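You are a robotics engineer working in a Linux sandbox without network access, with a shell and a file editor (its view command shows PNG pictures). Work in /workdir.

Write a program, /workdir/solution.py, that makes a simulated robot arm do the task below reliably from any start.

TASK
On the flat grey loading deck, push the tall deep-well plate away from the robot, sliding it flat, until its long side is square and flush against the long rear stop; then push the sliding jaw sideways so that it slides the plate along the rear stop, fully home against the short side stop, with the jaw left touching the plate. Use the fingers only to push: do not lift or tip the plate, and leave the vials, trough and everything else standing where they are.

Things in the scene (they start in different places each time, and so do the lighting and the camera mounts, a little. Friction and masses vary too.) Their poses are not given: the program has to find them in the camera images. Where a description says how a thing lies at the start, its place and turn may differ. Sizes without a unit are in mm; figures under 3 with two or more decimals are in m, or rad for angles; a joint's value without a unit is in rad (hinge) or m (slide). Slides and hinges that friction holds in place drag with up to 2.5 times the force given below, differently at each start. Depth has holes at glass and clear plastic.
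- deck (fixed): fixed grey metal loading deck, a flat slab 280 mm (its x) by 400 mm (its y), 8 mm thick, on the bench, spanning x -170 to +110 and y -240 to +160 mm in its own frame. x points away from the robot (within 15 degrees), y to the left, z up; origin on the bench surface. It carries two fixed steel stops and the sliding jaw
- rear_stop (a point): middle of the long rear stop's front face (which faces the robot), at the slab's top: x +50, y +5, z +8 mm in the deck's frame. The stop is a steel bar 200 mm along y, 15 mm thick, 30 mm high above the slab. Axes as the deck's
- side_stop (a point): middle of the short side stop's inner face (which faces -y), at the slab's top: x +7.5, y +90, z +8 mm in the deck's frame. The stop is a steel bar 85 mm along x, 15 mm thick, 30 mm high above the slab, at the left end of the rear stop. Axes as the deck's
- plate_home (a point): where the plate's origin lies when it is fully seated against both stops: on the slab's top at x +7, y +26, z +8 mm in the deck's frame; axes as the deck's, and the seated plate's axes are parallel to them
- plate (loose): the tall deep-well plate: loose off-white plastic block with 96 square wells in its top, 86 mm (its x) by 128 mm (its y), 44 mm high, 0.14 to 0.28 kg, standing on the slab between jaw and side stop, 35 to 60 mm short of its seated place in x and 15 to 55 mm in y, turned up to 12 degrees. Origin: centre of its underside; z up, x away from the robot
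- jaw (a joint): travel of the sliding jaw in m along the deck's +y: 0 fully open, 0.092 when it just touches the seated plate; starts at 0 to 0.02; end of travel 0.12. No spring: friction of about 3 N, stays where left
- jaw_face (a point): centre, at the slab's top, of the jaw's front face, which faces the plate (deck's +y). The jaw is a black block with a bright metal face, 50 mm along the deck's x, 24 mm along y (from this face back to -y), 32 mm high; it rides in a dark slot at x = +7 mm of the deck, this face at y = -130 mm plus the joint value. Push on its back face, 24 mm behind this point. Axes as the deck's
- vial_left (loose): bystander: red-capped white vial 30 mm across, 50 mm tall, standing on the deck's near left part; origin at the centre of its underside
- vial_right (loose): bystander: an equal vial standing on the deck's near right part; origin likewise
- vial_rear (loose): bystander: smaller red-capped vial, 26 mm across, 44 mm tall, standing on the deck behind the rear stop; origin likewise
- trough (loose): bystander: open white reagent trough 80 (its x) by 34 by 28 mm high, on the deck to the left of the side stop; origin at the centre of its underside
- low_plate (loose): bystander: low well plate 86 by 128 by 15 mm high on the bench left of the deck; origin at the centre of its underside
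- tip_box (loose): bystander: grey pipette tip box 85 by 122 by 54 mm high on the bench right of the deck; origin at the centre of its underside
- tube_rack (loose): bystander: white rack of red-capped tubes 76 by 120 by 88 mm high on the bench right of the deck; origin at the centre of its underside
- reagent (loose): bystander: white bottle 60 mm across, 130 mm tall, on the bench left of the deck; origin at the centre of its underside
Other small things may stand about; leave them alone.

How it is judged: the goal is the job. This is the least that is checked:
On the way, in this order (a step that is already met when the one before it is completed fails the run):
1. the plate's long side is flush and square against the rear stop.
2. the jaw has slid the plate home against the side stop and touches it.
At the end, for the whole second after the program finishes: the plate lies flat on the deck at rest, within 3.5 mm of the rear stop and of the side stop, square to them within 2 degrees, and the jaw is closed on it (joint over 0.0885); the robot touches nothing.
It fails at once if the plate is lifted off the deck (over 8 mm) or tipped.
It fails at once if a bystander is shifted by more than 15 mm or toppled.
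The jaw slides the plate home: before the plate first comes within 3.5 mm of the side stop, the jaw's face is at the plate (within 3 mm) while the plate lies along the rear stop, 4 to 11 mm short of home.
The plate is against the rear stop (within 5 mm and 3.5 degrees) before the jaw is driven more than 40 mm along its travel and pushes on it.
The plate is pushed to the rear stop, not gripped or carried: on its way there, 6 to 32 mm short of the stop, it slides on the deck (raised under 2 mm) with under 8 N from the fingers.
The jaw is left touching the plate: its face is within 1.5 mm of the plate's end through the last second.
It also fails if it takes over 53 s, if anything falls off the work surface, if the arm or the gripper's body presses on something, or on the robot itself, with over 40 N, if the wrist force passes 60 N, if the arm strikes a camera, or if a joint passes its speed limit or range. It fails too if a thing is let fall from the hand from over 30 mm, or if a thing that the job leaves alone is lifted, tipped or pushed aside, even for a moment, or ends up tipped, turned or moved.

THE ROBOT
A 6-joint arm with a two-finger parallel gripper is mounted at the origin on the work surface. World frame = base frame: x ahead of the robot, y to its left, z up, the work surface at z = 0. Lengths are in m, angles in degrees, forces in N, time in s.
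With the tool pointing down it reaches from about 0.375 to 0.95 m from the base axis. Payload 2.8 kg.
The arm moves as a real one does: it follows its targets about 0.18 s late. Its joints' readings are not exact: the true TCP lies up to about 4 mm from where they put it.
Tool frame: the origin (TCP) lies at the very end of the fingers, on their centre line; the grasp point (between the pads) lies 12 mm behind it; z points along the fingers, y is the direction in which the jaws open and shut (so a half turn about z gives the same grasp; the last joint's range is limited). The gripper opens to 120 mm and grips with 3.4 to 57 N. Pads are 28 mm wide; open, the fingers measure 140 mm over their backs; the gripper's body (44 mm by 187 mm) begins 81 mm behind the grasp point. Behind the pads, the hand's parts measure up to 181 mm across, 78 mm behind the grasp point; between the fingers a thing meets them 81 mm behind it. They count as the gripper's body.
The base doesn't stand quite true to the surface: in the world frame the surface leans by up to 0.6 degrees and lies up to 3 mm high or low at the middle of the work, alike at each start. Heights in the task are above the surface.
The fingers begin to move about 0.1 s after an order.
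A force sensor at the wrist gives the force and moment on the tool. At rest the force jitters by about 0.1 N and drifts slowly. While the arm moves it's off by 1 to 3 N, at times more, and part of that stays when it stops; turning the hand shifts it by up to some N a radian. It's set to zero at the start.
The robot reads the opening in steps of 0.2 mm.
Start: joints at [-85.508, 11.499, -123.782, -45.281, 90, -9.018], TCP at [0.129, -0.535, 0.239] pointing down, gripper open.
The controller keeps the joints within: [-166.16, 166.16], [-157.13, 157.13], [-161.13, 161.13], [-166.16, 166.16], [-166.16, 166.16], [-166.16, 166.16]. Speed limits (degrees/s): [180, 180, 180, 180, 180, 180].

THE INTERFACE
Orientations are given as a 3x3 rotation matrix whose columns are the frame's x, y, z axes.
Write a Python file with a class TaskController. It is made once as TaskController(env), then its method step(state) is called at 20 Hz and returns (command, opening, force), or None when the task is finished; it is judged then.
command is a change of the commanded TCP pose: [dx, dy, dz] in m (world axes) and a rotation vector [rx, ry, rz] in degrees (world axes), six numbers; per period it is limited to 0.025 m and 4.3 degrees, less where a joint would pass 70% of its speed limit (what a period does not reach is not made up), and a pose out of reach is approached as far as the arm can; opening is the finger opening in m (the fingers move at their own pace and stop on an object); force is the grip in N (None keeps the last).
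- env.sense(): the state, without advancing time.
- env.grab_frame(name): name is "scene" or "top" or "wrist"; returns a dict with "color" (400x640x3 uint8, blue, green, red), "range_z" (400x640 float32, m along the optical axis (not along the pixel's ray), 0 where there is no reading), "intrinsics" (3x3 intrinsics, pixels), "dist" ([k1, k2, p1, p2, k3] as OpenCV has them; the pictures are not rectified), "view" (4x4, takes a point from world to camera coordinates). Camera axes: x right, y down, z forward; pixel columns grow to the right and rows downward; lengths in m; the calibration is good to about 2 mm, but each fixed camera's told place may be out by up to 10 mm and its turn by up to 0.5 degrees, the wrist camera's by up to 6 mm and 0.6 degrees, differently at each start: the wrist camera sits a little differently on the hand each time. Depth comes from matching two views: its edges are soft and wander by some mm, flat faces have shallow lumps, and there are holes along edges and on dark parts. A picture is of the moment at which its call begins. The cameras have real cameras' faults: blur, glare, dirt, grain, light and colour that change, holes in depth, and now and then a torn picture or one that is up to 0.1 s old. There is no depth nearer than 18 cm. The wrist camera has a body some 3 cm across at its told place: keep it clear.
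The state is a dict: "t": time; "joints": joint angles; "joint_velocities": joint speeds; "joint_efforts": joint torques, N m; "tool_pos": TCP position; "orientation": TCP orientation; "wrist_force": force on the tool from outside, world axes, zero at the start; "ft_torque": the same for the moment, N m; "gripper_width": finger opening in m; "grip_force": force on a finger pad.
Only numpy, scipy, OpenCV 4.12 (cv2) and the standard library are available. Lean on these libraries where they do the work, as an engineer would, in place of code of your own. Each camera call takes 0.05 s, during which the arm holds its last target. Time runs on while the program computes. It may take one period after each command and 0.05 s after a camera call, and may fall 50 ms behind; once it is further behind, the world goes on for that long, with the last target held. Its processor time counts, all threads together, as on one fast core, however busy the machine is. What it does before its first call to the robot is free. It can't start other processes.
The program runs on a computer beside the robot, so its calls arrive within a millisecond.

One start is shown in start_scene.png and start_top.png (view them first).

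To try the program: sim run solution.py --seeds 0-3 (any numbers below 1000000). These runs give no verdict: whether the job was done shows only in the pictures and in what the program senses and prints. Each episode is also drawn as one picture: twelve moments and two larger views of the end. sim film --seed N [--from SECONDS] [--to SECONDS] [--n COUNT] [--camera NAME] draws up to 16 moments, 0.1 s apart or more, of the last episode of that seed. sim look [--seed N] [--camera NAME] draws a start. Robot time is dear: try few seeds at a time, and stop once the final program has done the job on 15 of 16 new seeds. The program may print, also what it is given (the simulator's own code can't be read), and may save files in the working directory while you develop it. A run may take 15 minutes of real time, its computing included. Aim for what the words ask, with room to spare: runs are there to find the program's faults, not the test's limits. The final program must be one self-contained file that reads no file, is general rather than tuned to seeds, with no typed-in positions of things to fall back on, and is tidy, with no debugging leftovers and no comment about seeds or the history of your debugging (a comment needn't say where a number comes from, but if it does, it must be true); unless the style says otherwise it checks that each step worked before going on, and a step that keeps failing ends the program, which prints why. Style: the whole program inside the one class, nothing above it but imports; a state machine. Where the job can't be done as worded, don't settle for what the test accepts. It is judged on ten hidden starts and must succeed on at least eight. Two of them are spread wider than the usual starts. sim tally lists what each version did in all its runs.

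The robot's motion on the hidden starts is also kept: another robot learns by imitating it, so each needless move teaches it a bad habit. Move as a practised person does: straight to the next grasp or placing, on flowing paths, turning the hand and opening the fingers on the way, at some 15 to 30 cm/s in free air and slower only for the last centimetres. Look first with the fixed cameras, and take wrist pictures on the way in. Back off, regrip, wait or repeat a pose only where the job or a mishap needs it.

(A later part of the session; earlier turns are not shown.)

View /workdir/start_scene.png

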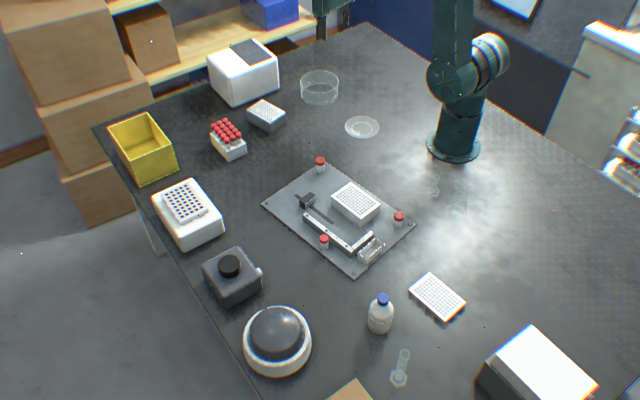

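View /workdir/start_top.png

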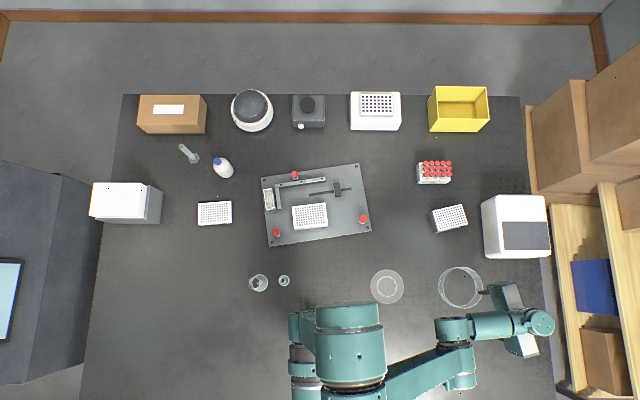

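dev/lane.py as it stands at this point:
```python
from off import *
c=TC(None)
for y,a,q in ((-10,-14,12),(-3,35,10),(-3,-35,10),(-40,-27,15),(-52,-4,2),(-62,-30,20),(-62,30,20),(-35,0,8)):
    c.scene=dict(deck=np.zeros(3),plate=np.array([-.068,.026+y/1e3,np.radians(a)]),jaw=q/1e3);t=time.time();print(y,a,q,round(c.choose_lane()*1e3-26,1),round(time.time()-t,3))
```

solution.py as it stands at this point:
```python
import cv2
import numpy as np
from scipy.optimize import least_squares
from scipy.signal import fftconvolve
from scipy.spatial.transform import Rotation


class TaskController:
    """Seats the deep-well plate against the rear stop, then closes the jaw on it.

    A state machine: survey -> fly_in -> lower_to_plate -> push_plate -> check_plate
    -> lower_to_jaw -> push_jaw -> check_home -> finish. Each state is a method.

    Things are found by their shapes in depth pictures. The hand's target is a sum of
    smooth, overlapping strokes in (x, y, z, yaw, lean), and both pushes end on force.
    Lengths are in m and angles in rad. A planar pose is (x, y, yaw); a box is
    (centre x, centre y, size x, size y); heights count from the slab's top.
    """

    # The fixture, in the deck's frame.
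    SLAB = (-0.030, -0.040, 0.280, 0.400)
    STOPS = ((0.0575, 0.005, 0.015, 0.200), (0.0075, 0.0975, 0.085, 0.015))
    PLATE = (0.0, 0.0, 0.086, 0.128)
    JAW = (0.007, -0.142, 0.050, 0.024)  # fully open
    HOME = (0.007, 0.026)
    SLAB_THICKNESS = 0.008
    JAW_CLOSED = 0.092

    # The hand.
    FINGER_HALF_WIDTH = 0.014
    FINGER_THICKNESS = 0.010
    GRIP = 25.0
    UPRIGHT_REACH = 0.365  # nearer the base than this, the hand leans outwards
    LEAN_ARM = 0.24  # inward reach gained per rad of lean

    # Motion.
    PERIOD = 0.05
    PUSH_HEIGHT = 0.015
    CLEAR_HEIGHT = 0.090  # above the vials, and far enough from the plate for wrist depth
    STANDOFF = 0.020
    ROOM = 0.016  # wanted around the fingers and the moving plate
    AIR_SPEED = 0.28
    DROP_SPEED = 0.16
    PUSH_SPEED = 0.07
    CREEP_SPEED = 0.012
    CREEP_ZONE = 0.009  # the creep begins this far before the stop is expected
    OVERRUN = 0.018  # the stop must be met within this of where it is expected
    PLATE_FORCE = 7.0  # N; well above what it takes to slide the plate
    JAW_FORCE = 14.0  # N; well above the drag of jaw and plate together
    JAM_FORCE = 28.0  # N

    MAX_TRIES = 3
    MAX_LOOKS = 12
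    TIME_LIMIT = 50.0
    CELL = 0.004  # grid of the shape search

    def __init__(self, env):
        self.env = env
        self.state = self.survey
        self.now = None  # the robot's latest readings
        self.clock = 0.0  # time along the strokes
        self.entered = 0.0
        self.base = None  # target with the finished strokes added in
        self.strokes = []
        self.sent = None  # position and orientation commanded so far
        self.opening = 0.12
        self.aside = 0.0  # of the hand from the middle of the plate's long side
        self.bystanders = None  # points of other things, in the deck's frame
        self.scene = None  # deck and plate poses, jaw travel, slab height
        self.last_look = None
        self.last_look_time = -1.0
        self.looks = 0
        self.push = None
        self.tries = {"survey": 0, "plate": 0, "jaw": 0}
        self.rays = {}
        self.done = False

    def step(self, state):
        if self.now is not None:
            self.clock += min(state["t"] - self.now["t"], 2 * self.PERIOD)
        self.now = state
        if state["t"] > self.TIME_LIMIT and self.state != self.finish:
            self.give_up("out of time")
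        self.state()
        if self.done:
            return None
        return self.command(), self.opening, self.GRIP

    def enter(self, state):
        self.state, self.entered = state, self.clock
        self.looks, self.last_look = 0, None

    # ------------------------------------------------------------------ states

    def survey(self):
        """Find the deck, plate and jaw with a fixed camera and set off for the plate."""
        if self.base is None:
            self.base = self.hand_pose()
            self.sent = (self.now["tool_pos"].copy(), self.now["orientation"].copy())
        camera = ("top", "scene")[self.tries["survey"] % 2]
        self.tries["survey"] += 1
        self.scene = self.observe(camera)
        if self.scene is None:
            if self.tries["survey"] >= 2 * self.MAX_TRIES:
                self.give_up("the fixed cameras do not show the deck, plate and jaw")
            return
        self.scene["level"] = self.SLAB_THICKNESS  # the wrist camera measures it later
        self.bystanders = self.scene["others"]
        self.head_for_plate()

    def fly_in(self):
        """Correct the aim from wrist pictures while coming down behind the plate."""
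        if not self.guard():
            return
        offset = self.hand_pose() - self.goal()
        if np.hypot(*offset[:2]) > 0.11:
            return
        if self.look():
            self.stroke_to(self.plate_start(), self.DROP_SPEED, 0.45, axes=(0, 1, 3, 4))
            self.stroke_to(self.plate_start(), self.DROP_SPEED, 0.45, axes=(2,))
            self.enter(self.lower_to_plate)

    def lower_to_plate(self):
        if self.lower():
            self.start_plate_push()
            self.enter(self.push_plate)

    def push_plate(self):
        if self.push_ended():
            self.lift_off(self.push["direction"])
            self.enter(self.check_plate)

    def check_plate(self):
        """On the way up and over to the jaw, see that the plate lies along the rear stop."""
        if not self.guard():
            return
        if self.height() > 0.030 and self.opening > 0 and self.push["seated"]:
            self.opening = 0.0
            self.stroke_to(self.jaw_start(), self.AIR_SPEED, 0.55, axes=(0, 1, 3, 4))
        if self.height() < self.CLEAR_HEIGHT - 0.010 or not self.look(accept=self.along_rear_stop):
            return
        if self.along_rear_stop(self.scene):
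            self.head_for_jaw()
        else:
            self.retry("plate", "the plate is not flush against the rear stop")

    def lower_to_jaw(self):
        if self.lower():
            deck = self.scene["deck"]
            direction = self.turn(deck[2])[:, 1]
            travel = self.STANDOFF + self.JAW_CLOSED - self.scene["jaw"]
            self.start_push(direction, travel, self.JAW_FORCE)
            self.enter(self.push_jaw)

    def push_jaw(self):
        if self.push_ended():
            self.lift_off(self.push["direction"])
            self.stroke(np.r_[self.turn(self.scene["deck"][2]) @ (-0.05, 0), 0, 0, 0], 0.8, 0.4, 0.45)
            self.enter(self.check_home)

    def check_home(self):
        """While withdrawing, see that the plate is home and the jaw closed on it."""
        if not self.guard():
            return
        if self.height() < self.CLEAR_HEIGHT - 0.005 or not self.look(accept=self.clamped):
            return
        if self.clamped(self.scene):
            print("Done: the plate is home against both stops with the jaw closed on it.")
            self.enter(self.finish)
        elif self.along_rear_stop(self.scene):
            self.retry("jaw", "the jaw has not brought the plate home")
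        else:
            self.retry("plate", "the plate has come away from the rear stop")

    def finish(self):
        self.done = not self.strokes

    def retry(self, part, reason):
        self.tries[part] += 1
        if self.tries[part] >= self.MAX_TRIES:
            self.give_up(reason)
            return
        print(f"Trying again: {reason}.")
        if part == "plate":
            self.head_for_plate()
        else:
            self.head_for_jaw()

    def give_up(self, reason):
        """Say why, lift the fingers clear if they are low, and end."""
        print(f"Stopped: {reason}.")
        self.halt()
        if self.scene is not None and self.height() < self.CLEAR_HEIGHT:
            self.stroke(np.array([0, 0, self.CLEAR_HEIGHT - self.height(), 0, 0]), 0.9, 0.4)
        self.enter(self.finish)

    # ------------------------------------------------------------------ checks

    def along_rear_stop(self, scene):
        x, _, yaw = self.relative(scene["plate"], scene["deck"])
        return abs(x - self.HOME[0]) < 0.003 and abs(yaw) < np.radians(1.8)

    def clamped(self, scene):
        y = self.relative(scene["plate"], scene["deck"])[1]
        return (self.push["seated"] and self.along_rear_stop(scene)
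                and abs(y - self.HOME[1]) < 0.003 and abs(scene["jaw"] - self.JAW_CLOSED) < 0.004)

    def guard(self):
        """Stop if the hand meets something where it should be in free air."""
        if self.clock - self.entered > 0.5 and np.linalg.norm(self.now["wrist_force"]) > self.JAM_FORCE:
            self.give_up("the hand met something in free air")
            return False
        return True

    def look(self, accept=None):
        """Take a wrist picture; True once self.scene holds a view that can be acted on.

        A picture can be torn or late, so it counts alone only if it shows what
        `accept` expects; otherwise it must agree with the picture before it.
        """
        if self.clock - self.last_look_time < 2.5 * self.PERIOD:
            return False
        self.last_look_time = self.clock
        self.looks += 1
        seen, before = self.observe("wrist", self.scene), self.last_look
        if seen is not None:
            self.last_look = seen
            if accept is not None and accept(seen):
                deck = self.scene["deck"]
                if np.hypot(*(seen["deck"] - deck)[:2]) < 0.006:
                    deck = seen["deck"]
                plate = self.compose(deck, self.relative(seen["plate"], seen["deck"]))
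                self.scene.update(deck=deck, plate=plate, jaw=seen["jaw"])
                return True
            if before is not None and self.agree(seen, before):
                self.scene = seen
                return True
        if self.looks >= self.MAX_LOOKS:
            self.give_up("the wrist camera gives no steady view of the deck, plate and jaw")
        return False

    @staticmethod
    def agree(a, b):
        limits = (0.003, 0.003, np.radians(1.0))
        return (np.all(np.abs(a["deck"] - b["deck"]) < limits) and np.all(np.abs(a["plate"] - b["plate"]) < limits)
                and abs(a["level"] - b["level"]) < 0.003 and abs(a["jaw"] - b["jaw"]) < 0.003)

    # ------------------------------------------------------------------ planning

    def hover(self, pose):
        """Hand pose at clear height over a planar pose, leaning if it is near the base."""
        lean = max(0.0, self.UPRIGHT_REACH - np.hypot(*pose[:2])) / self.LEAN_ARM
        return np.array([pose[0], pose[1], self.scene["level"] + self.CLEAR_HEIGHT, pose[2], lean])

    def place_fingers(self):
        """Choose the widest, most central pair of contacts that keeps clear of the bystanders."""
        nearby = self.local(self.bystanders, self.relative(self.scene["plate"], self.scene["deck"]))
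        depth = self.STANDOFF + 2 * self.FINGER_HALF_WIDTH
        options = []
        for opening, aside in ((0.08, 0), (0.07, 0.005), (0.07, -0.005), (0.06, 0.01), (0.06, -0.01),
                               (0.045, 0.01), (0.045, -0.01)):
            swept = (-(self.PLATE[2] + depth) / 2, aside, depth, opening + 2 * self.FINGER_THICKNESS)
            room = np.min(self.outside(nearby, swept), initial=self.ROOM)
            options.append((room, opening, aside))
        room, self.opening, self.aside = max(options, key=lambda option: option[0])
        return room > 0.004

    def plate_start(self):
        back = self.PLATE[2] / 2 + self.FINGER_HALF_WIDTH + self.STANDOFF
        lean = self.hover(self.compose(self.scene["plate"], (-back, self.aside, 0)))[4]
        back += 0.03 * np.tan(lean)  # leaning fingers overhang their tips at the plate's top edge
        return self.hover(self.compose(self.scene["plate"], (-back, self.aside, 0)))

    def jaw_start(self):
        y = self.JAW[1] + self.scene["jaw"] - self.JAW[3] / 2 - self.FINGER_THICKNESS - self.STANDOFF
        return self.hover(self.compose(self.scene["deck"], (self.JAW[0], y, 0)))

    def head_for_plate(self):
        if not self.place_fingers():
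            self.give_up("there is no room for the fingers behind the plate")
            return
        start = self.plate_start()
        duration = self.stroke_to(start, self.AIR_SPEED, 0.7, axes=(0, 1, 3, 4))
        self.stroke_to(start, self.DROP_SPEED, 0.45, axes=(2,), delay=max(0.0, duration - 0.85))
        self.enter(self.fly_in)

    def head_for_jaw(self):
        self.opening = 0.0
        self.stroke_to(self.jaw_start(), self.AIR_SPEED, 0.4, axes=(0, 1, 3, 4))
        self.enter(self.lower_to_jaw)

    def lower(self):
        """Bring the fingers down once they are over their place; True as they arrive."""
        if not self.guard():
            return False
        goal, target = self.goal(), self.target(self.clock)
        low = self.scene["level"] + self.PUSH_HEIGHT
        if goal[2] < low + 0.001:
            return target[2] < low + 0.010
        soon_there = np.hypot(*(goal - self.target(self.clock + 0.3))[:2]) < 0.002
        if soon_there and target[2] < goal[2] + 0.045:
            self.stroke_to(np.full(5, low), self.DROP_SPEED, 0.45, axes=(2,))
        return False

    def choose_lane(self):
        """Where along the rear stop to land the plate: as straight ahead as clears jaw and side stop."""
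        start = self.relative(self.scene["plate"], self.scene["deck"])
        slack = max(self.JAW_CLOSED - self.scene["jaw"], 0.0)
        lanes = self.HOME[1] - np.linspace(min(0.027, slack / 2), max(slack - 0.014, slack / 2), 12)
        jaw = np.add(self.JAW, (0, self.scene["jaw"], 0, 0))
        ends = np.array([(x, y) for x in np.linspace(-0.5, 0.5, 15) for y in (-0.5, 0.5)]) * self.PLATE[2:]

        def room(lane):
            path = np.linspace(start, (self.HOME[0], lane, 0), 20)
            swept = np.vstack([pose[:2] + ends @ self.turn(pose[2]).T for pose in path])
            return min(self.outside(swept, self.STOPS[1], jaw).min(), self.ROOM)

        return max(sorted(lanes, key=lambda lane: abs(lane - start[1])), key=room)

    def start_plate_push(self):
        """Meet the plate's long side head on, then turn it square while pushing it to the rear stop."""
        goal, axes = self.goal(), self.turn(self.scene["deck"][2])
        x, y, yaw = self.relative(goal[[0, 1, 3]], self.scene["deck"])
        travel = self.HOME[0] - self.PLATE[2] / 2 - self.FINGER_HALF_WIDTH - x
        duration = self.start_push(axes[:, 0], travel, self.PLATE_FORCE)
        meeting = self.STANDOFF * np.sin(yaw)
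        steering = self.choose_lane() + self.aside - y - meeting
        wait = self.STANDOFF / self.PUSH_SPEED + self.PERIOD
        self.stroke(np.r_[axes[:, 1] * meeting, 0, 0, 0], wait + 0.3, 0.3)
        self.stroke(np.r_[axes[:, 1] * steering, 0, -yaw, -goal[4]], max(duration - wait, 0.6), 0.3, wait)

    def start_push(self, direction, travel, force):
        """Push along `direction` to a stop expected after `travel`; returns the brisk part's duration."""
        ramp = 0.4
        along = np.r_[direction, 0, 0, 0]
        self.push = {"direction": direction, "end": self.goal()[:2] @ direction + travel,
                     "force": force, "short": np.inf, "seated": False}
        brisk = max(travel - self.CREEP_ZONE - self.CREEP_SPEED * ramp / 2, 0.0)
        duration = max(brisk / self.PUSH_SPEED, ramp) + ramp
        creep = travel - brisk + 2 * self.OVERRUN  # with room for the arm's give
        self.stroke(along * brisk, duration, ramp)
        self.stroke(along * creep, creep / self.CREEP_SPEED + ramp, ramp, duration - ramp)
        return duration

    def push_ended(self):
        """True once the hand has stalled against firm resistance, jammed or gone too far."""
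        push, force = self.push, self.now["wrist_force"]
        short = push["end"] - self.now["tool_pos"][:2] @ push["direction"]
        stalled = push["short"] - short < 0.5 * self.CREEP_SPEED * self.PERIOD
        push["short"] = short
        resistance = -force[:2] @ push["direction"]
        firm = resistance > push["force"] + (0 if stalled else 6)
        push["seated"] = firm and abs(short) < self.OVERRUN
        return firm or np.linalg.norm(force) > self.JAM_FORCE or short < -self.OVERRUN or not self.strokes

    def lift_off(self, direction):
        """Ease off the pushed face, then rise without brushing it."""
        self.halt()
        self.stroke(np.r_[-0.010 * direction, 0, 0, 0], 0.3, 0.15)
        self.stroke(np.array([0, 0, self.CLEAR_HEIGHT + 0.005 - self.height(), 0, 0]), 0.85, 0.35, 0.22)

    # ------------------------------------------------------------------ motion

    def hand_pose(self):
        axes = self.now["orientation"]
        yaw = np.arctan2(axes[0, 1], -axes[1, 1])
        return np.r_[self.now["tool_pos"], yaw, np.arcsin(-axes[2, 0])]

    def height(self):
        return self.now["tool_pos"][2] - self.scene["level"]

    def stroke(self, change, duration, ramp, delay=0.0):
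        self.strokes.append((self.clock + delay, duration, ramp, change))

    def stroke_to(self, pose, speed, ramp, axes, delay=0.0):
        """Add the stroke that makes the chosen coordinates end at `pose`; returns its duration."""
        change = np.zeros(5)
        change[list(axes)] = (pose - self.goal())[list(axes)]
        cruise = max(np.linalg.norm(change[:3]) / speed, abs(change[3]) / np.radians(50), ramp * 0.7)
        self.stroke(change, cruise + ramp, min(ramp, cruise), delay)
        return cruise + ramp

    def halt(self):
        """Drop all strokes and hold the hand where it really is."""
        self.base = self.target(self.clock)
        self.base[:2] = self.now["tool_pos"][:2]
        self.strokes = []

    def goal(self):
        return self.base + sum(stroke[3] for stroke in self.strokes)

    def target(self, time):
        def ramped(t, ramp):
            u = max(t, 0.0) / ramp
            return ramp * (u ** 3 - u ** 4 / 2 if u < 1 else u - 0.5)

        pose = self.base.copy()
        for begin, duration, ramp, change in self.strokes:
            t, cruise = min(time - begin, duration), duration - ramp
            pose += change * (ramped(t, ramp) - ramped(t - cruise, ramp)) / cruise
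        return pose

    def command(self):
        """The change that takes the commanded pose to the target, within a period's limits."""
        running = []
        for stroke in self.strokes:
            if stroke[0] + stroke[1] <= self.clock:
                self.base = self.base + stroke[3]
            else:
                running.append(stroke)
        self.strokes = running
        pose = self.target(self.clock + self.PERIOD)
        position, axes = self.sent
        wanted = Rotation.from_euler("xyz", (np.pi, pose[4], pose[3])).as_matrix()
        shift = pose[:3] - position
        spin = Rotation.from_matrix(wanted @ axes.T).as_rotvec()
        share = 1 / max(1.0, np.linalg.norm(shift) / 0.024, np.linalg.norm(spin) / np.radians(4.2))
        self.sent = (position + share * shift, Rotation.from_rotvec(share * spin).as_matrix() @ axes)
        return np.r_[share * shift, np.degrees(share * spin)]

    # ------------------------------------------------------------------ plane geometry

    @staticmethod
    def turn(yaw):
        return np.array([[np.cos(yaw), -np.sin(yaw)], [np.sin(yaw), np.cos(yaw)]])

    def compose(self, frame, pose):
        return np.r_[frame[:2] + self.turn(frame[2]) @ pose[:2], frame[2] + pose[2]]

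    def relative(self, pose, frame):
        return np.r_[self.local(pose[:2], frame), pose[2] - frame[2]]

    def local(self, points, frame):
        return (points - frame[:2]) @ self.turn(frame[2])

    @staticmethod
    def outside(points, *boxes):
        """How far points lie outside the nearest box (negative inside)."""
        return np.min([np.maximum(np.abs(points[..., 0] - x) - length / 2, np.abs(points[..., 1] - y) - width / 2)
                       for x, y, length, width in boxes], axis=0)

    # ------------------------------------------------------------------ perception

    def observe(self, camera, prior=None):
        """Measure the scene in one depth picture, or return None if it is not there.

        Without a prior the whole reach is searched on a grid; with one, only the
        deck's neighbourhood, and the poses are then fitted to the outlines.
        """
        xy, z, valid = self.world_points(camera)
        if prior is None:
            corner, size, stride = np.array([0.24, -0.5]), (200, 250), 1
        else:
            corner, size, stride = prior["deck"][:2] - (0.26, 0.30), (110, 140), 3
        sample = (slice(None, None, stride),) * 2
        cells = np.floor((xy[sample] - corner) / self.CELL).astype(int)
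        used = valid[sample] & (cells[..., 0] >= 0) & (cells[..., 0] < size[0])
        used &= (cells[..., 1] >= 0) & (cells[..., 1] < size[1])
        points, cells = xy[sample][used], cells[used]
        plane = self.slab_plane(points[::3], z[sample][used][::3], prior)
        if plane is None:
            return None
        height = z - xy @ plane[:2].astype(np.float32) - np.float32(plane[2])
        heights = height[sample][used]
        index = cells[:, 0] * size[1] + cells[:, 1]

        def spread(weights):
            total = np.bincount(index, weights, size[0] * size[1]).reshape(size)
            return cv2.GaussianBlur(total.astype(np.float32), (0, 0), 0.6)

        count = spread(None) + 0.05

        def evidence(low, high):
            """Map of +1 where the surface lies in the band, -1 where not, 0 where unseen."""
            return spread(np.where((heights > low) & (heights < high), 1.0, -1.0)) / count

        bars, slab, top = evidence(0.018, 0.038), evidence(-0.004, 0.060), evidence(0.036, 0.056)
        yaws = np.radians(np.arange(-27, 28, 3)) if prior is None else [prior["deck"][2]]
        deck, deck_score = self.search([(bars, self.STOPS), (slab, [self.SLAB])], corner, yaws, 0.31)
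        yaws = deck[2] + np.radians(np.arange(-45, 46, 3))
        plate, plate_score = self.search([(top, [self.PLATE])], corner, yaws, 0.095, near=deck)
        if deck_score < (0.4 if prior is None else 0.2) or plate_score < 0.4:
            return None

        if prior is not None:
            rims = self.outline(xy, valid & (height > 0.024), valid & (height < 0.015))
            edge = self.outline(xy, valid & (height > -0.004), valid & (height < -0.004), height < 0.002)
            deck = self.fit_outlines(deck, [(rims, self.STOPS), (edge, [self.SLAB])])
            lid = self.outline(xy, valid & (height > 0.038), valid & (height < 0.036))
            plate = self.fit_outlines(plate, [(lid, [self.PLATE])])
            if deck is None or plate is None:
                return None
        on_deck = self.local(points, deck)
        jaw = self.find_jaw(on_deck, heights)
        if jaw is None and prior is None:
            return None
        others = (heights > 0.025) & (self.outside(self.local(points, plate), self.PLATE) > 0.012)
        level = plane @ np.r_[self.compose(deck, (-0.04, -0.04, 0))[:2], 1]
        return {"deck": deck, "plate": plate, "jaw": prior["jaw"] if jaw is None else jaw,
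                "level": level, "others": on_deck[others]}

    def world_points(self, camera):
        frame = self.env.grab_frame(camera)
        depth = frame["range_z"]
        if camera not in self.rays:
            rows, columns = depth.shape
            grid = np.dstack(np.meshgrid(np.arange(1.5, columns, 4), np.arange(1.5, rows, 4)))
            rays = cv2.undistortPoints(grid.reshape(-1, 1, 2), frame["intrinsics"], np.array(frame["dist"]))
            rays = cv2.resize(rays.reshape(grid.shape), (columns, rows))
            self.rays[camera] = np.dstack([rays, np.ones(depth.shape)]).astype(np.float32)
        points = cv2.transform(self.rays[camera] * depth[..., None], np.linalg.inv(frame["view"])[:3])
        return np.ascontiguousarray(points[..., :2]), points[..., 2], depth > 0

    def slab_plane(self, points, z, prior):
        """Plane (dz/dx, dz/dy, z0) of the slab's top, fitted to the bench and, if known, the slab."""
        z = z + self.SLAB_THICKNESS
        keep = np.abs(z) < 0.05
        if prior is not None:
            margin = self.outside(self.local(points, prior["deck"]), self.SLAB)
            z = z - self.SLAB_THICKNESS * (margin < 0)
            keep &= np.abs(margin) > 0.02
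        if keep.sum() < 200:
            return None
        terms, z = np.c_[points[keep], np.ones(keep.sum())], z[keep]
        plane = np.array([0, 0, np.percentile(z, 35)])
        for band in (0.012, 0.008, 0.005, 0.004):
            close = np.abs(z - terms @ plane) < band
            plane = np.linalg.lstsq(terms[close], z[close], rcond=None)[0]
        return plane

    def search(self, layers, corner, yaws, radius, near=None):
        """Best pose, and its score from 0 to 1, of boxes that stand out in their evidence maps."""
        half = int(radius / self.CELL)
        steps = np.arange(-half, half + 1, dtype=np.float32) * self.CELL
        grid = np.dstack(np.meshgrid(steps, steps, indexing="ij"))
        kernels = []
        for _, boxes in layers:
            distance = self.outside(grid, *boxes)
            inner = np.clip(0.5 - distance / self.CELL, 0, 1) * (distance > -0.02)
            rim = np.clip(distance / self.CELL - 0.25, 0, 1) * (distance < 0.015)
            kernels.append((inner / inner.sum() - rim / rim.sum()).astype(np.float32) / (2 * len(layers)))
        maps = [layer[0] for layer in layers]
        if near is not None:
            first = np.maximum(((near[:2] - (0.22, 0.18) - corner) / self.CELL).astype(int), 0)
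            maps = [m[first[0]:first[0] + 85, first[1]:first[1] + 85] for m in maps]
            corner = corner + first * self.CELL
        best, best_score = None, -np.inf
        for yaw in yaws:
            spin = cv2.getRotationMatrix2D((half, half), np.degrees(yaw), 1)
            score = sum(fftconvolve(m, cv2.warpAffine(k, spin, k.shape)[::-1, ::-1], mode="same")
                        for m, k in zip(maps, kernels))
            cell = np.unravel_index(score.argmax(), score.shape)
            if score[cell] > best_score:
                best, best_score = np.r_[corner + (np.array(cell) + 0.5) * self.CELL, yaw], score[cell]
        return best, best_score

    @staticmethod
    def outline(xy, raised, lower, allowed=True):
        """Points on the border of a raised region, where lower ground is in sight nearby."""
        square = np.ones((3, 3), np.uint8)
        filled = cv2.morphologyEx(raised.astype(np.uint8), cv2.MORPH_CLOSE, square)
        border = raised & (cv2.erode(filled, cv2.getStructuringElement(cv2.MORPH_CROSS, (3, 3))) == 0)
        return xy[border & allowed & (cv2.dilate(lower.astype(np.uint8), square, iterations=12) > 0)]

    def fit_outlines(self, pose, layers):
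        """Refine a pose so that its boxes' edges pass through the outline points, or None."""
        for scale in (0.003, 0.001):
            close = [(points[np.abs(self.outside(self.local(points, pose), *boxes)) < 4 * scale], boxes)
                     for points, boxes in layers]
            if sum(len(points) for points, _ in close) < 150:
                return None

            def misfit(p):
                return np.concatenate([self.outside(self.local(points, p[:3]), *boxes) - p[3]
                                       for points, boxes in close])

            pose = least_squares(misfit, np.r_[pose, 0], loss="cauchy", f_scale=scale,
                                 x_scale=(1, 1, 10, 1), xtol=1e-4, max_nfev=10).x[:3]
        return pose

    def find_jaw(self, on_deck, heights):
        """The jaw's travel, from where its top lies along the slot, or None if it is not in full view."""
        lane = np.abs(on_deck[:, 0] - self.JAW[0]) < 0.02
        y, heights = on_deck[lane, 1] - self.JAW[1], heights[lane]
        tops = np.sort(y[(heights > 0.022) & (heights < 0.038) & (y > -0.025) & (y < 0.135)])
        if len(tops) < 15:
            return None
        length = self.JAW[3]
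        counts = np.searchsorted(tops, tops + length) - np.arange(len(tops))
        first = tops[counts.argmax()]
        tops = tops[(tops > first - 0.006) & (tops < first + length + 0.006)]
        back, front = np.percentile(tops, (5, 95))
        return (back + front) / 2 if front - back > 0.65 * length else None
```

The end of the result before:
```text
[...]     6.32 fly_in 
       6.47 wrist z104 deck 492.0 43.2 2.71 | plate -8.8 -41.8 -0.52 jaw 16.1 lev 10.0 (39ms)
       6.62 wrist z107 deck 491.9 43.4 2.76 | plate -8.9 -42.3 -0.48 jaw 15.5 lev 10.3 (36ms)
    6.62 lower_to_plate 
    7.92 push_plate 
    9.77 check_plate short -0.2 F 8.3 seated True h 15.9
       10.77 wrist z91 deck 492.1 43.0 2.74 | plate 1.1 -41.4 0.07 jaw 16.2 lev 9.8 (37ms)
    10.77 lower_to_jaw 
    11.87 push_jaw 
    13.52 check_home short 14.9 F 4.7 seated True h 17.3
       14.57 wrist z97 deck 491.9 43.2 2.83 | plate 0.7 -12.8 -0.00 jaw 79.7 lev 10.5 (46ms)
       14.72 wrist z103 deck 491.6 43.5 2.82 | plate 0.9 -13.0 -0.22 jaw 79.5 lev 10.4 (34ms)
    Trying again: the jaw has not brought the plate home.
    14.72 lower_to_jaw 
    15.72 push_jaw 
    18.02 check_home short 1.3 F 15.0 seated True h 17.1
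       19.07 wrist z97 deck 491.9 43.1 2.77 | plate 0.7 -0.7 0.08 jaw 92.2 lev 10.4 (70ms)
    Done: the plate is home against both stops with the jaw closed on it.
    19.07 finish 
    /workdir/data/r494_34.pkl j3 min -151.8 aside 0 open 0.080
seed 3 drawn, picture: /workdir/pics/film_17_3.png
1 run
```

```bash
cd /workdir; python3 - <<'E'
s=open('solution.py').read()
def rep(a,b):
    global s
    assert s.count(a)==1,a
    s=s.replace(a,b)
rep("def room(lane):","def merit(lane):")
rep("            return min(self.outside(swept, self.STOPS[1], jaw).min(), self.ROOM)\n","            room = min(self.outside(swept, self.STOPS[1], jaw).min(), self.ROOM)\n            return room - 0.15 * abs(lane - start[1])\n")
rep("max(sorted(lanes, key=lambda lane: abs(lane - start[1])), key=room)","max(lanes, key=merit)")
rep("""        self.last_look_time = -1.0
""","""        self.last_look_time = -np.inf
""")
rep("def look(self, accept=None)","def look(self, accept=None)")
rep("self.push = None\n","self.push = None  # direction, expected end and outcome of the latest push\n")
rep("""    def lower_to_plate(self):
""",'''    def lower_to_plate(self):
        """Come down behind the plate and flow into the push."""
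''')
rep("""    def push_plate(self):
""",'''    def push_plate(self):
        """Slide the plate with two spread fingers until the rear stop holds it."""
''')
rep("""    def lower_to_jaw(self):
""",'''    def lower_to_jaw(self):
        """Come down behind the jaw and flow into the push."""
''')
rep("""    def push_jaw(self):
""",'''    def push_jaw(self):
        """Slide the jaw with closed fingers until the side stop holds the plate."""
''')
open('solution.py','w').write(s)
E
python3 dev/lane.py; sed -n 1,400p solution.py
```

```text
-10 -14 12 -27.0 0.003
-3 35 10 -68.0 0.002
-3 -35 10 -34.5 0.002
-40 -27 15 -40.1 0.002
-52 -4 2 -53.7 0.002
-62 -30 20 -27.0 0.002
-62 30 20 -41.1 0.002
-35 0 8 -34.8 0.002
import cv2
import numpy as np
from scipy.optimize import least_squares
from scipy.signal import fftconvolve
from scipy.spatial.transform import Rotation


class TaskController:
    """Seats the deep-well plate against the rear stop, then closes the jaw on it.

    A state machine: survey -> fly_in -> lower_to_plate -> push_plate -> check_plate
    -> lower_to_jaw -> push_jaw -> check_home -> finish. Each state is a method.

    Things are found by their shapes in depth pictures. The hand's target is a sum of
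    smooth, overlapping strokes in (x, y, z, yaw, lean), and both pushes end on force.
    Lengths are in m and angles in rad. A planar pose is (x, y, yaw); a box is
    (centre x, centre y, size x, size y); heights count from the slab's top.
    """

    # The fixture, in the deck's frame.
    SLAB = (-0.030, -0.040, 0.280, 0.400)
    STOPS = ((0.0575, 0.005, 0.015, 0.200), (0.0075, 0.0975, 0.085, 0.015))
    PLATE = (0.0, 0.0, 0.086, 0.128)
    JAW = (0.007, -0.142, 0.050, 0.024)  # fully open
    HOME = (0.007, 0.026)
    SLAB_THICKNESS = 0.008
    JAW_CLOSED = 0.092

    # The hand.
    FINGER_HALF_WIDTH = 0.014
    FINGER_THICKNESS = 0.010
    GRIP = 25.0
    UPRIGHT_REACH = 0.365  # nearer the base than this, the hand leans outwards
    LEAN_ARM = 0.24  # inward reach gained per rad of lean

    # Motion.
    PERIOD = 0.05
    PUSH_HEIGHT = 0.015
    CLEAR_HEIGHT = 0.090  # above the vials, and far enough from the plate for wrist depth
    STANDOFF = 0.020
    ROOM = 0.016  # wanted around the fingers and the moving plate
    AIR_SPEED = 0.28
    DROP_SPEED = 0.16
    PUSH_SPEED = 0.07
    CREEP_SPEED = 0.012
    CREEP_ZONE = 0.009  # the creep begins this far before the stop is expected
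    OVERRUN = 0.018  # the stop must be met within this of where it is expected
    PLATE_FORCE = 7.0  # N; well above what it takes to slide the plate
    JAW_FORCE = 14.0  # N; well above the drag of jaw and plate together
    JAM_FORCE = 28.0  # N

    MAX_TRIES = 3
    MAX_LOOKS = 12
    TIME_LIMIT = 50.0
    CELL = 0.004  # grid of the shape search

    def __init__(self, env):
        self.env = env
        self.state = self.survey
        self.now = None  # the robot's latest readings
        self.clock = 0.0  # time along the strokes
        self.entered = 0.0
        self.base = None  # target with the finished strokes added in
        self.strokes = []
        self.sent = None  # position and orientation commanded so far
        self.opening = 0.12
        self.aside = 0.0  # of the hand from the middle of the plate's long side
        self.bystanders = None  # points of other things, in the deck's frame
        self.scene = None  # deck and plate poses, jaw travel, slab height
        self.last_look = None
        self.last_look_time = -np.inf
        self.looks = 0
        self.push = None  # direction, expected end and outcome of the latest push
        self.tries = {"survey": 0, "plate": 0, "jaw": 0}
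        self.rays = {}
        self.done = False

    def step(self, state):
        if self.now is not None:
            self.clock += min(state["t"] - self.now["t"], 2 * self.PERIOD)
        self.now = state
        if state["t"] > self.TIME_LIMIT and self.state != self.finish:
            self.give_up("out of time")
        self.state()
        if self.done:
            return None
        return self.command(), self.opening, self.GRIP

    def enter(self, state):
        self.state, self.entered = state, self.clock
        self.looks, self.last_look = 0, None

    # ------------------------------------------------------------------ states

    def survey(self):
        """Find the deck, plate and jaw with a fixed camera and set off for the plate."""
        if self.base is None:
            self.base = self.hand_pose()
            self.sent = (self.now["tool_pos"].copy(), self.now["orientation"].copy())
        camera = ("top", "scene")[self.tries["survey"] % 2]
        self.tries["survey"] += 1
        self.scene = self.observe(camera)
        if self.scene is None:
            if self.tries["survey"] >= 2 * self.MAX_TRIES:
                self.give_up("the fixed cameras do not show the deck, plate and jaw")
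            return
        self.scene["level"] = self.SLAB_THICKNESS  # the wrist camera measures it later
        self.bystanders = self.scene["others"]
        self.head_for_plate()

    def fly_in(self):
        """Correct the aim from wrist pictures while coming down behind the plate."""
        if not self.guard():
            return
        offset = self.hand_pose() - self.goal()
        if np.hypot(*offset[:2]) > 0.11:
            return
        if self.look():
            self.stroke_to(self.plate_start(), self.DROP_SPEED, 0.45, axes=(0, 1, 3, 4))
            self.stroke_to(self.plate_start(), self.DROP_SPEED, 0.45, axes=(2,))
            self.enter(self.lower_to_plate)

    def lower_to_plate(self):
        """Come down behind the plate and flow into the push."""
        if self.lower():
            self.start_plate_push()
            self.enter(self.push_plate)

    def push_plate(self):
        """Slide the plate with two spread fingers until the rear stop holds it."""
        if self.push_ended():
            self.lift_off(self.push["direction"])
            self.enter(self.check_plate)

    def check_plate(self):
        """On the way up and over to the jaw, see that the plate lies along the rear stop."""
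        if not self.guard():
            return
        if self.height() > 0.030 and self.opening > 0 and self.push["seated"]:
            self.opening = 0.0
            self.stroke_to(self.jaw_start(), self.AIR_SPEED, 0.55, axes=(0, 1, 3, 4))
        if self.height() < self.CLEAR_HEIGHT - 0.010 or not self.look(accept=self.along_rear_stop):
            return
        if self.along_rear_stop(self.scene):
            self.head_for_jaw()
        else:
            self.retry("plate", "the plate is not flush against the rear stop")

    def lower_to_jaw(self):
        """Come down behind the jaw and flow into the push."""
        if self.lower():
            deck = self.scene["deck"]
            direction = self.turn(deck[2])[:, 1]
            travel = self.STANDOFF + self.JAW_CLOSED - self.scene["jaw"]
            self.start_push(direction, travel, self.JAW_FORCE)
            self.enter(self.push_jaw)

    def push_jaw(self):
        """Slide the jaw with closed fingers until the side stop holds the plate."""
        if self.push_ended():
            self.lift_off(self.push["direction"])
            self.stroke(np.r_[self.turn(self.scene["deck"][2]) @ (-0.05, 0), 0, 0, 0], 0.8, 0.4, 0.45)
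            self.enter(self.check_home)

    def check_home(self):
        """While withdrawing, see that the plate is home and the jaw closed on it."""
        if not self.guard():
            return
        if self.height() < self.CLEAR_HEIGHT - 0.005 or not self.look(accept=self.clamped):
            return
        if self.clamped(self.scene):
            print("Done: the plate is home against both stops with the jaw closed on it.")
            self.enter(self.finish)
        elif self.along_rear_stop(self.scene):
            self.retry("jaw", "the jaw has not brought the plate home")
        else:
            self.retry("plate", "the plate has come away from the rear stop")

    def finish(self):
        self.done = not self.strokes

    def retry(self, part, reason):
        self.tries[part] += 1
        if self.tries[part] >= self.MAX_TRIES:
            self.give_up(reason)
            return
        print(f"Trying again: {reason}.")
        if part == "plate":
            self.head_for_plate()
        else:
            self.head_for_jaw()

    def give_up(self, reason):
        """Say why, lift the fingers clear if they are low, and end."""
        print(f"Stopped: {reason}.")
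        self.halt()
        if self.scene is not None and self.height() < self.CLEAR_HEIGHT:
            self.stroke(np.array([0, 0, self.CLEAR_HEIGHT - self.height(), 0, 0]), 0.9, 0.4)
        self.enter(self.finish)

    # ------------------------------------------------------------------ checks

    def along_rear_stop(self, scene):
        x, _, yaw = self.relative(scene["plate"], scene["deck"])
        return abs(x - self.HOME[0]) < 0.003 and abs(yaw) < np.radians(1.8)

    def clamped(self, scene):
        y = self.relative(scene["plate"], scene["deck"])[1]
        return (self.push["seated"] and self.along_rear_stop(scene)
                and abs(y - self.HOME[1]) < 0.003 and abs(scene["jaw"] - self.JAW_CLOSED) < 0.004)

    def guard(self):
        """Stop if the hand meets something where it should be in free air."""
        if self.clock - self.entered > 0.5 and np.linalg.norm(self.now["wrist_force"]) > self.JAM_FORCE:
            self.give_up("the hand met something in free air")
            return False
        return True

    def look(self, accept=None):
        """Take a wrist picture; True once self.scene holds a view that can be acted on.

        A picture can be torn or late, so it counts alone only if it shows what
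        `accept` expects; otherwise it must agree with the picture before it.
        """
        if self.clock - self.last_look_time < 2.5 * self.PERIOD:
            return False
        self.last_look_time = self.clock
        self.looks += 1
        seen, before = self.observe("wrist", self.scene), self.last_look
        if seen is not None:
            self.last_look = seen
            if accept is not None and accept(seen):
                deck = self.scene["deck"]
                if np.hypot(*(seen["deck"] - deck)[:2]) < 0.006:
                    deck = seen["deck"]
                plate = self.compose(deck, self.relative(seen["plate"], seen["deck"]))
                self.scene.update(deck=deck, plate=plate, jaw=seen["jaw"])
                return True
            if before is not None and self.agree(seen, before):
                self.scene = seen
                return True
        if self.looks >= self.MAX_LOOKS:
            self.give_up("the wrist camera gives no steady view of the deck, plate and jaw")
        return False

    @staticmethod
    def agree(a, b):
        limits = (0.003, 0.003, np.radians(1.0))
        return (np.all(np.abs(a["deck"] - b["deck"]) < limits) and np.all(np.abs(a["plate"] - b["plate"]) < limits)
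                and abs(a["level"] - b["level"]) < 0.003 and abs(a["jaw"] - b["jaw"]) < 0.003)

    # ------------------------------------------------------------------ planning

    def hover(self, pose):
        """Hand pose at clear height over a planar pose, leaning if it is near the base."""
        lean = max(0.0, self.UPRIGHT_REACH - np.hypot(*pose[:2])) / self.LEAN_ARM
        return np.array([pose[0], pose[1], self.scene["level"] + self.CLEAR_HEIGHT, pose[2], lean])

    def place_fingers(self):
        """Choose the widest, most central pair of contacts that keeps clear of the bystanders."""
        nearby = self.local(self.bystanders, self.relative(self.scene["plate"], self.scene["deck"]))
        depth = self.STANDOFF + 2 * self.FINGER_HALF_WIDTH
        options = []
        for opening, aside in ((0.08, 0), (0.07, 0.005), (0.07, -0.005), (0.06, 0.01), (0.06, -0.01),
                               (0.045, 0.01), (0.045, -0.01)):
            swept = (-(self.PLATE[2] + depth) / 2, aside, depth, opening + 2 * self.FINGER_THICKNESS)
            room = np.min(self.outside(nearby, swept), initial=self.ROOM)
            options.append((room, opening, aside))
        room, self.opening, self.aside = max(options, key=lambda option: option[0])
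        return room > 0.004

    def plate_start(self):
        back = self.PLATE[2] / 2 + self.FINGER_HALF_WIDTH + self.STANDOFF
        lean = self.hover(self.compose(self.scene["plate"], (-back, self.aside, 0)))[4]
        back += 0.03 * np.tan(lean)  # leaning fingers overhang their tips at the plate's top edge
        return self.hover(self.compose(self.scene["plate"], (-back, self.aside, 0)))

    def jaw_start(self):
        y = self.JAW[1] + self.scene["jaw"] - self.JAW[3] / 2 - self.FINGER_THICKNESS - self.STANDOFF
        return self.hover(self.compose(self.scene["deck"], (self.JAW[0], y, 0)))

    def head_for_plate(self):
        if not self.place_fingers():
            self.give_up("there is no room for the fingers behind the plate")
            return
        start = self.plate_start()
        duration = self.stroke_to(start, self.AIR_SPEED, 0.7, axes=(0, 1, 3, 4))
        self.stroke_to(start, self.DROP_SPEED, 0.45, axes=(2,), delay=max(0.0, duration - 0.85))
        self.enter(self.fly_in)

    def head_for_jaw(self):
        self.opening = 0.0
        self.stroke_to(self.jaw_start(), self.AIR_SPEED, 0.4, axes=(0, 1, 3, 4))
        self.enter(self.lower_to_jaw)

    def lower(self):
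        """Bring the fingers down once they are over their place; True as they arrive."""
        if not self.guard():
            return False
        goal, target = self.goal(), self.target(self.clock)
        low = self.scene["level"] + self.PUSH_HEIGHT
        if goal[2] < low + 0.001:
            return target[2] < low + 0.010
        soon_there = np.hypot(*(goal - self.target(self.clock + 0.3))[:2]) < 0.002
        if soon_there and target[2] < goal[2] + 0.045:
            self.stroke_to(np.full(5, low), self.DROP_SPEED, 0.45, axes=(2,))
        return False

    def choose_lane(self):
        """Where along the rear stop to land the plate: as straight ahead as clears jaw and side stop."""
        start = self.relative(self.scene["plate"], self.scene["deck"])
        slack = max(self.JAW_CLOSED - self.scene["jaw"], 0.0)
        lanes = self.HOME[1] - np.linspace(min(0.027, slack / 2), max(slack - 0.014, slack / 2), 12)
        jaw = np.add(self.JAW, (0, self.scene["jaw"], 0, 0))
        ends = np.array([(x, y) for x in np.linspace(-0.5, 0.5, 15) for y in (-0.5, 0.5)]) * self.PLATE[2:]

        def merit(lane):
            path = np.linspace(start, (self.HOME[0], lane, 0), 20)
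            swept = np.vstack([pose[:2] + ends @ self.turn(pose[2]).T for pose in path])
            room = min(self.outside(swept, self.STOPS[1], jaw).min(), self.ROOM)
            return room - 0.15 * abs(lane - start[1])

        return max(lanes, key=merit)

    def start_plate_push(self):
        """Meet the plate's long side head on, then turn it square while pushing it to the rear stop."""
        goal, axes = self.goal(), self.turn(self.scene["deck"][2])
        x, y, yaw = self.relative(goal[[0, 1, 3]], self.scene["deck"])
        travel = self.HOME[0] - self.PLATE[2] / 2 - self.FINGER_HALF_WIDTH - x
        duration = self.start_push(axes[:, 0], travel, self.PLATE_FORCE)
        meeting = self.STANDOFF * np.sin(yaw)
        steering = self.choose_lane() + self.aside - y - meeting
        wait = self.STANDOFF / self.PUSH_SPEED + self.PERIOD
        self.stroke(np.r_[axes[:, 1] * meeting, 0, 0, 0], wait + 0.3, 0.3)
        self.stroke(np.r_[axes[:, 1] * steering, 0, -yaw, -goal[4]], max(duration - wait, 0.6), 0.3, wait)

    def start_push(self, direction, travel, force):
        """Push along `direction` to a stop expected after `travel`; returns the brisk part's duration."""
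        ramp = 0.4
        along = np.r_[direction, 0, 0, 0]
        self.push = {"direction": direction, "end": self.goal()[:2] @ direction + travel,
                     "force": force, "short": np.inf, "seated": False}
        brisk = max(travel - self.CREEP_ZONE - self.CREEP_SPEED * ramp / 2, 0.0)
        duration = max(brisk / self.PUSH_SPEED, ramp) + ramp
        creep = travel - brisk + 2 * self.OVERRUN  # with room for the arm's give
        self.stroke(along * brisk, duration, ramp)
        self.stroke(along * creep, creep / self.CREEP_SPEED + ramp, ramp, duration - ramp)
        return duration

    def push_ended(self):
        """True once the hand has stalled against firm resistance, jammed or gone too far."""
        push, force = self.push, self.now["wrist_force"]
        short = push["end"] - self.now["tool_pos"][:2] @ push["direction"]
        stalled = push["short"] - short < 0.5 * self.CREEP_SPEED * self.PERIOD
        push["short"] = short
        resistance = -force[:2] @ push["direction"]
        firm = resistance > push["force"] + (0 if stalled else 6)
        push["seated"] = firm and abs(short) < self.OVERRUN
        return firm or np.linalg.norm(force) > self.JAM_FORCE or short < -self.OVERRUN or not self.strokes

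    def lift_off(self, direction):
        """Ease off the pushed face, then rise without brushing it."""
        self.halt()
        self.stroke(np.r_[-0.010 * direction, 0, 0, 0], 0.3, 0.15)
        self.stroke(np.array([0, 0, self.CLEAR_HEIGHT + 0.005 - self.height(), 0, 0]), 0.85, 0.35, 0.22)

    # ------------------------------------------------------------------ motion

    def hand_pose(self):
        axes = self.now["orientation"]
        yaw = np.arctan2(axes[0, 1], -axes[1, 1])
        return np.r_[self.now["tool_pos"], yaw, np.arcsin(-axes[2, 0])]

    def height(self):
        return self.now["tool_pos"][2] - self.scene["level"]

    def stroke(self, change, duration, ramp, delay=0.0):
        self.strokes.append((self.clock + delay, duration, ramp, change))

    def stroke_to(self, pose, speed, ramp, axes, delay=0.0):
        """Add the stroke that makes the chosen coordinates end at `pose`; returns its duration."""
        change = np.zeros(5)
        change[list(axes)] = (pose - self.goal())[list(axes)]
        cruise = max(np.linalg.norm(change[:3]) / speed, abs(change[3]) / np.radians(50), ramp * 0.7)
        self.stroke(change, cruise + ramp, min(ramp, cruise), delay)
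        return cruise + ramp

    def halt(self):
        """Drop all strokes and hold the hand where it really is."""
        self.base = self.target(self.clock)
        self.base[:2] = self.now["tool_pos"][:2]
        self.strokes = []

    def goal(self):
        return self.base + sum(stroke[3] for stroke in self.strokes)

    def target(self, time):
        def ramped(t, ramp):
            u = max(t, 0.0) / ramp
            return ramp * (u ** 3 - u ** 4 / 2 if u < 1 else u - 0.5)
```

```bash
cd /workdir; python3 - <<'E'
s=open('solution.py').read()
def rep(a,b):
    global s
    assert s.count(a)==1,a
    s=s.replace(a,b)
rep("""            room = np.min(self.outside(nearby, swept), initial=self.ROOM)
""","""            room = np.sort(np.r_[self.outside(nearby, swept), [self.ROOM] * 3])[2]  # ignores stray points
""")
rep("""        self.stroke(np.array([0, 0, self.CLEAR_HEIGHT + 0.005 - self.height(), 0, 0]), 0.85, 0.35, 0.22)
""","""        rise = self.scene["level"] + self.CLEAR_HEIGHT + 0.004 - self.goal()[2]
        self.stroke(np.array([0, 0, rise, 0, 0]), 0.85, 0.35, 0.22)
""")
rep("CREEP_SPEED = 0.012","CREEP_SPEED = 0.014")
rep("""            print("Done: the plate is home against both stops with the jaw closed on it.")
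""","""            x, y, yaw = self.relative(self.scene["plate"], self.scene["deck"]) - (*self.HOME, 0)
            print(f"Done: plate seen at ({1000 * x:.1f}, {1000 * y:.1f}) mm and {np.degrees(yaw):.1f} deg "
                  f"from home, jaw at {1000 * self.scene['jaw']:.1f} mm.")
""")
rep("""        firm = resistance > push["force"] + (0 if stalled else 6)""","""        firm = resistance > push["force"] + (0.0 if stalled else 6.0)  # a passing bump is not the stop""")
open('solution.py','w').write(s)
E
sim run solution.py --seeds 100-107
```

```text
seed 100: ran (13.91 s, 0.56 s of it while the program computed)
  peaks (forces smoothed over 0.04 s; joint_speed as a share of its limit): {'wrist_N': 25.82, 'joint_speed': 0.22}
  printed:
    Done: plate seen at (0.6, -0.4) mm and -0.2 deg from home, jaw at 92.1 mm.
seed 101: stopped at 10.88 s: the force at the wrist passed 60 N (10.88 s, 0.68 s of it while the program computed)
  peaks (forces smoothed over 0.04 s; joint_speed as a share of its limit): {'wrist_N': 60.28, 'joint_speed': 0.3}
  printed:
    Trying again: the plate is not flush against the rear stop.
    Trying again: the plate is not flush against the rear stop.
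seed 102: ran (14.69 s, 0.94 s of it while the program computed)
  peaks (forces smoothed over 0.04 s; joint_speed as a share of its limit): {'wrist_N': 19.46, 'joint_speed': 0.31}
  printed:
    Done: plate seen at (0.6, -0.4) mm and -0.0 deg from home, jaw at 92.4 mm.
seed 103: ran (13.97 s, 0.72 s of it while the program computed)
  peaks (forces smoothed over 0.04 s; joint_speed as a share of its limit): {'wrist_N': 21.72, 'joint_speed': 0.25}
  printed:
    Done: plate seen at (0.7, -0.7) mm and -0.0 deg from home, jaw at 92.5 mm.
seed 104: ran (14.34 s, 0.29 s of it while the program computed)
  peaks (forces smoothed over 0.04 s; joint_speed as a share of its limit): {'wrist_N': 22.21, 'joint_speed': 0.31}
  printed:
    Done: plate seen at (0.9, -0.8) mm and 0.1 deg from home, jaw at 91.9 mm.
seed 105: ran (14.09 s, 0.24 s of it while the program computed)
  peaks (forces smoothed over 0.04 s; joint_speed as a share of its limit): {'wrist_N': 21.18, 'joint_speed': 0.28}
  printed:
    Done: plate seen at (0.6, -0.9) mm and 0.2 deg from home, jaw at 92.2 mm.
seed 106: ran (13.63 s, 0.08 s of it while the program computed)
  peaks (forces smoothed over 0.04 s; joint_speed as a share of its limit): {'wrist_N': 23.61, 'joint_speed': 0.27}
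  printed:
    Done: plate seen at (0.9, -0.9) mm and -0.0 deg from home, jaw at 92.0 mm.
seed 107: ran (13.96 s, 0.21 s of it while the program computed)
  peaks (forces smoothed over 0.04 s; joint_speed as a share of its limit): {'wrist_N': 19.45, 'joint_speed': 0.28}
  printed:
    Done: plate seen at (0.5, -0.7) mm and 0.1 deg from home, jaw at 91.8 mm.
seed 100 drawn, picture: /workdir/pics/film_25_100.png
seed 101 drawn, picture: /workdir/pics/film_25_101.png
seed 102 drawn, picture: /workdir/pics/film_25_102.png
seed 103 drawn, picture: /workdir/pics/film_25_103.png
seed 104 drawn, picture: /workdir/pics/film_25_104.png
seed 105 drawn, picture: /workdir/pics/film_25_105.png
seed 106 drawn, picture: /workdir/pics/film_25_106.png
seed 107 drawn, picture: /workdir/pics/film_25_107.png
8 run
```

View /workdir/pics/film_25_101.png

```bash
cd /workdir; sim film --seed 101 --from 3.0 --to 10.8 --n 16 --camera wrist
```

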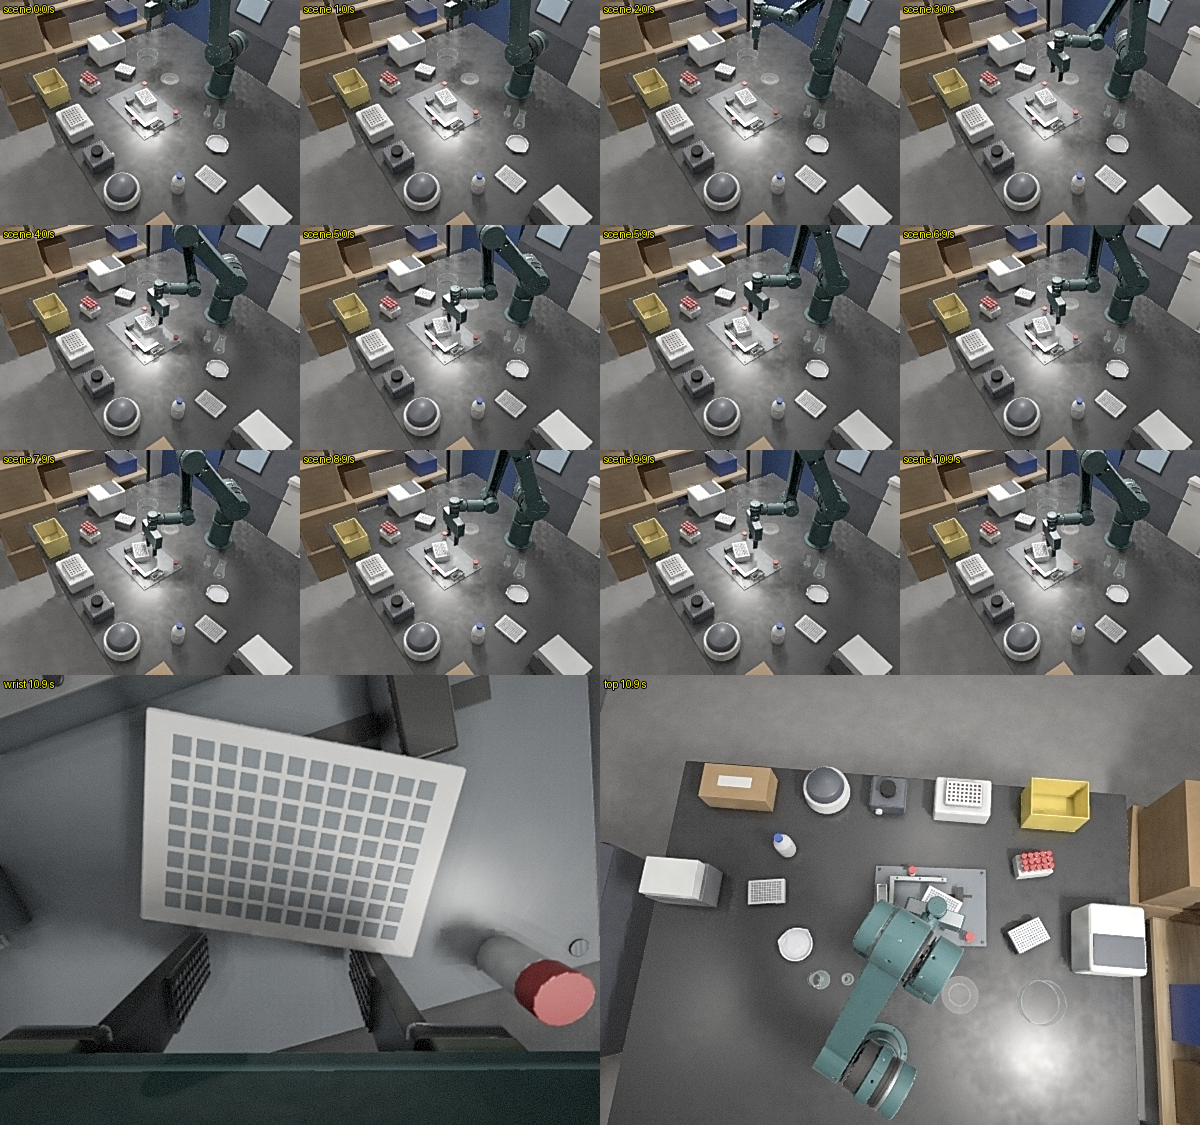

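```text
picture: /workdir/pics/part_1_101.png
```

View /workdir/pics/part_1_101.png

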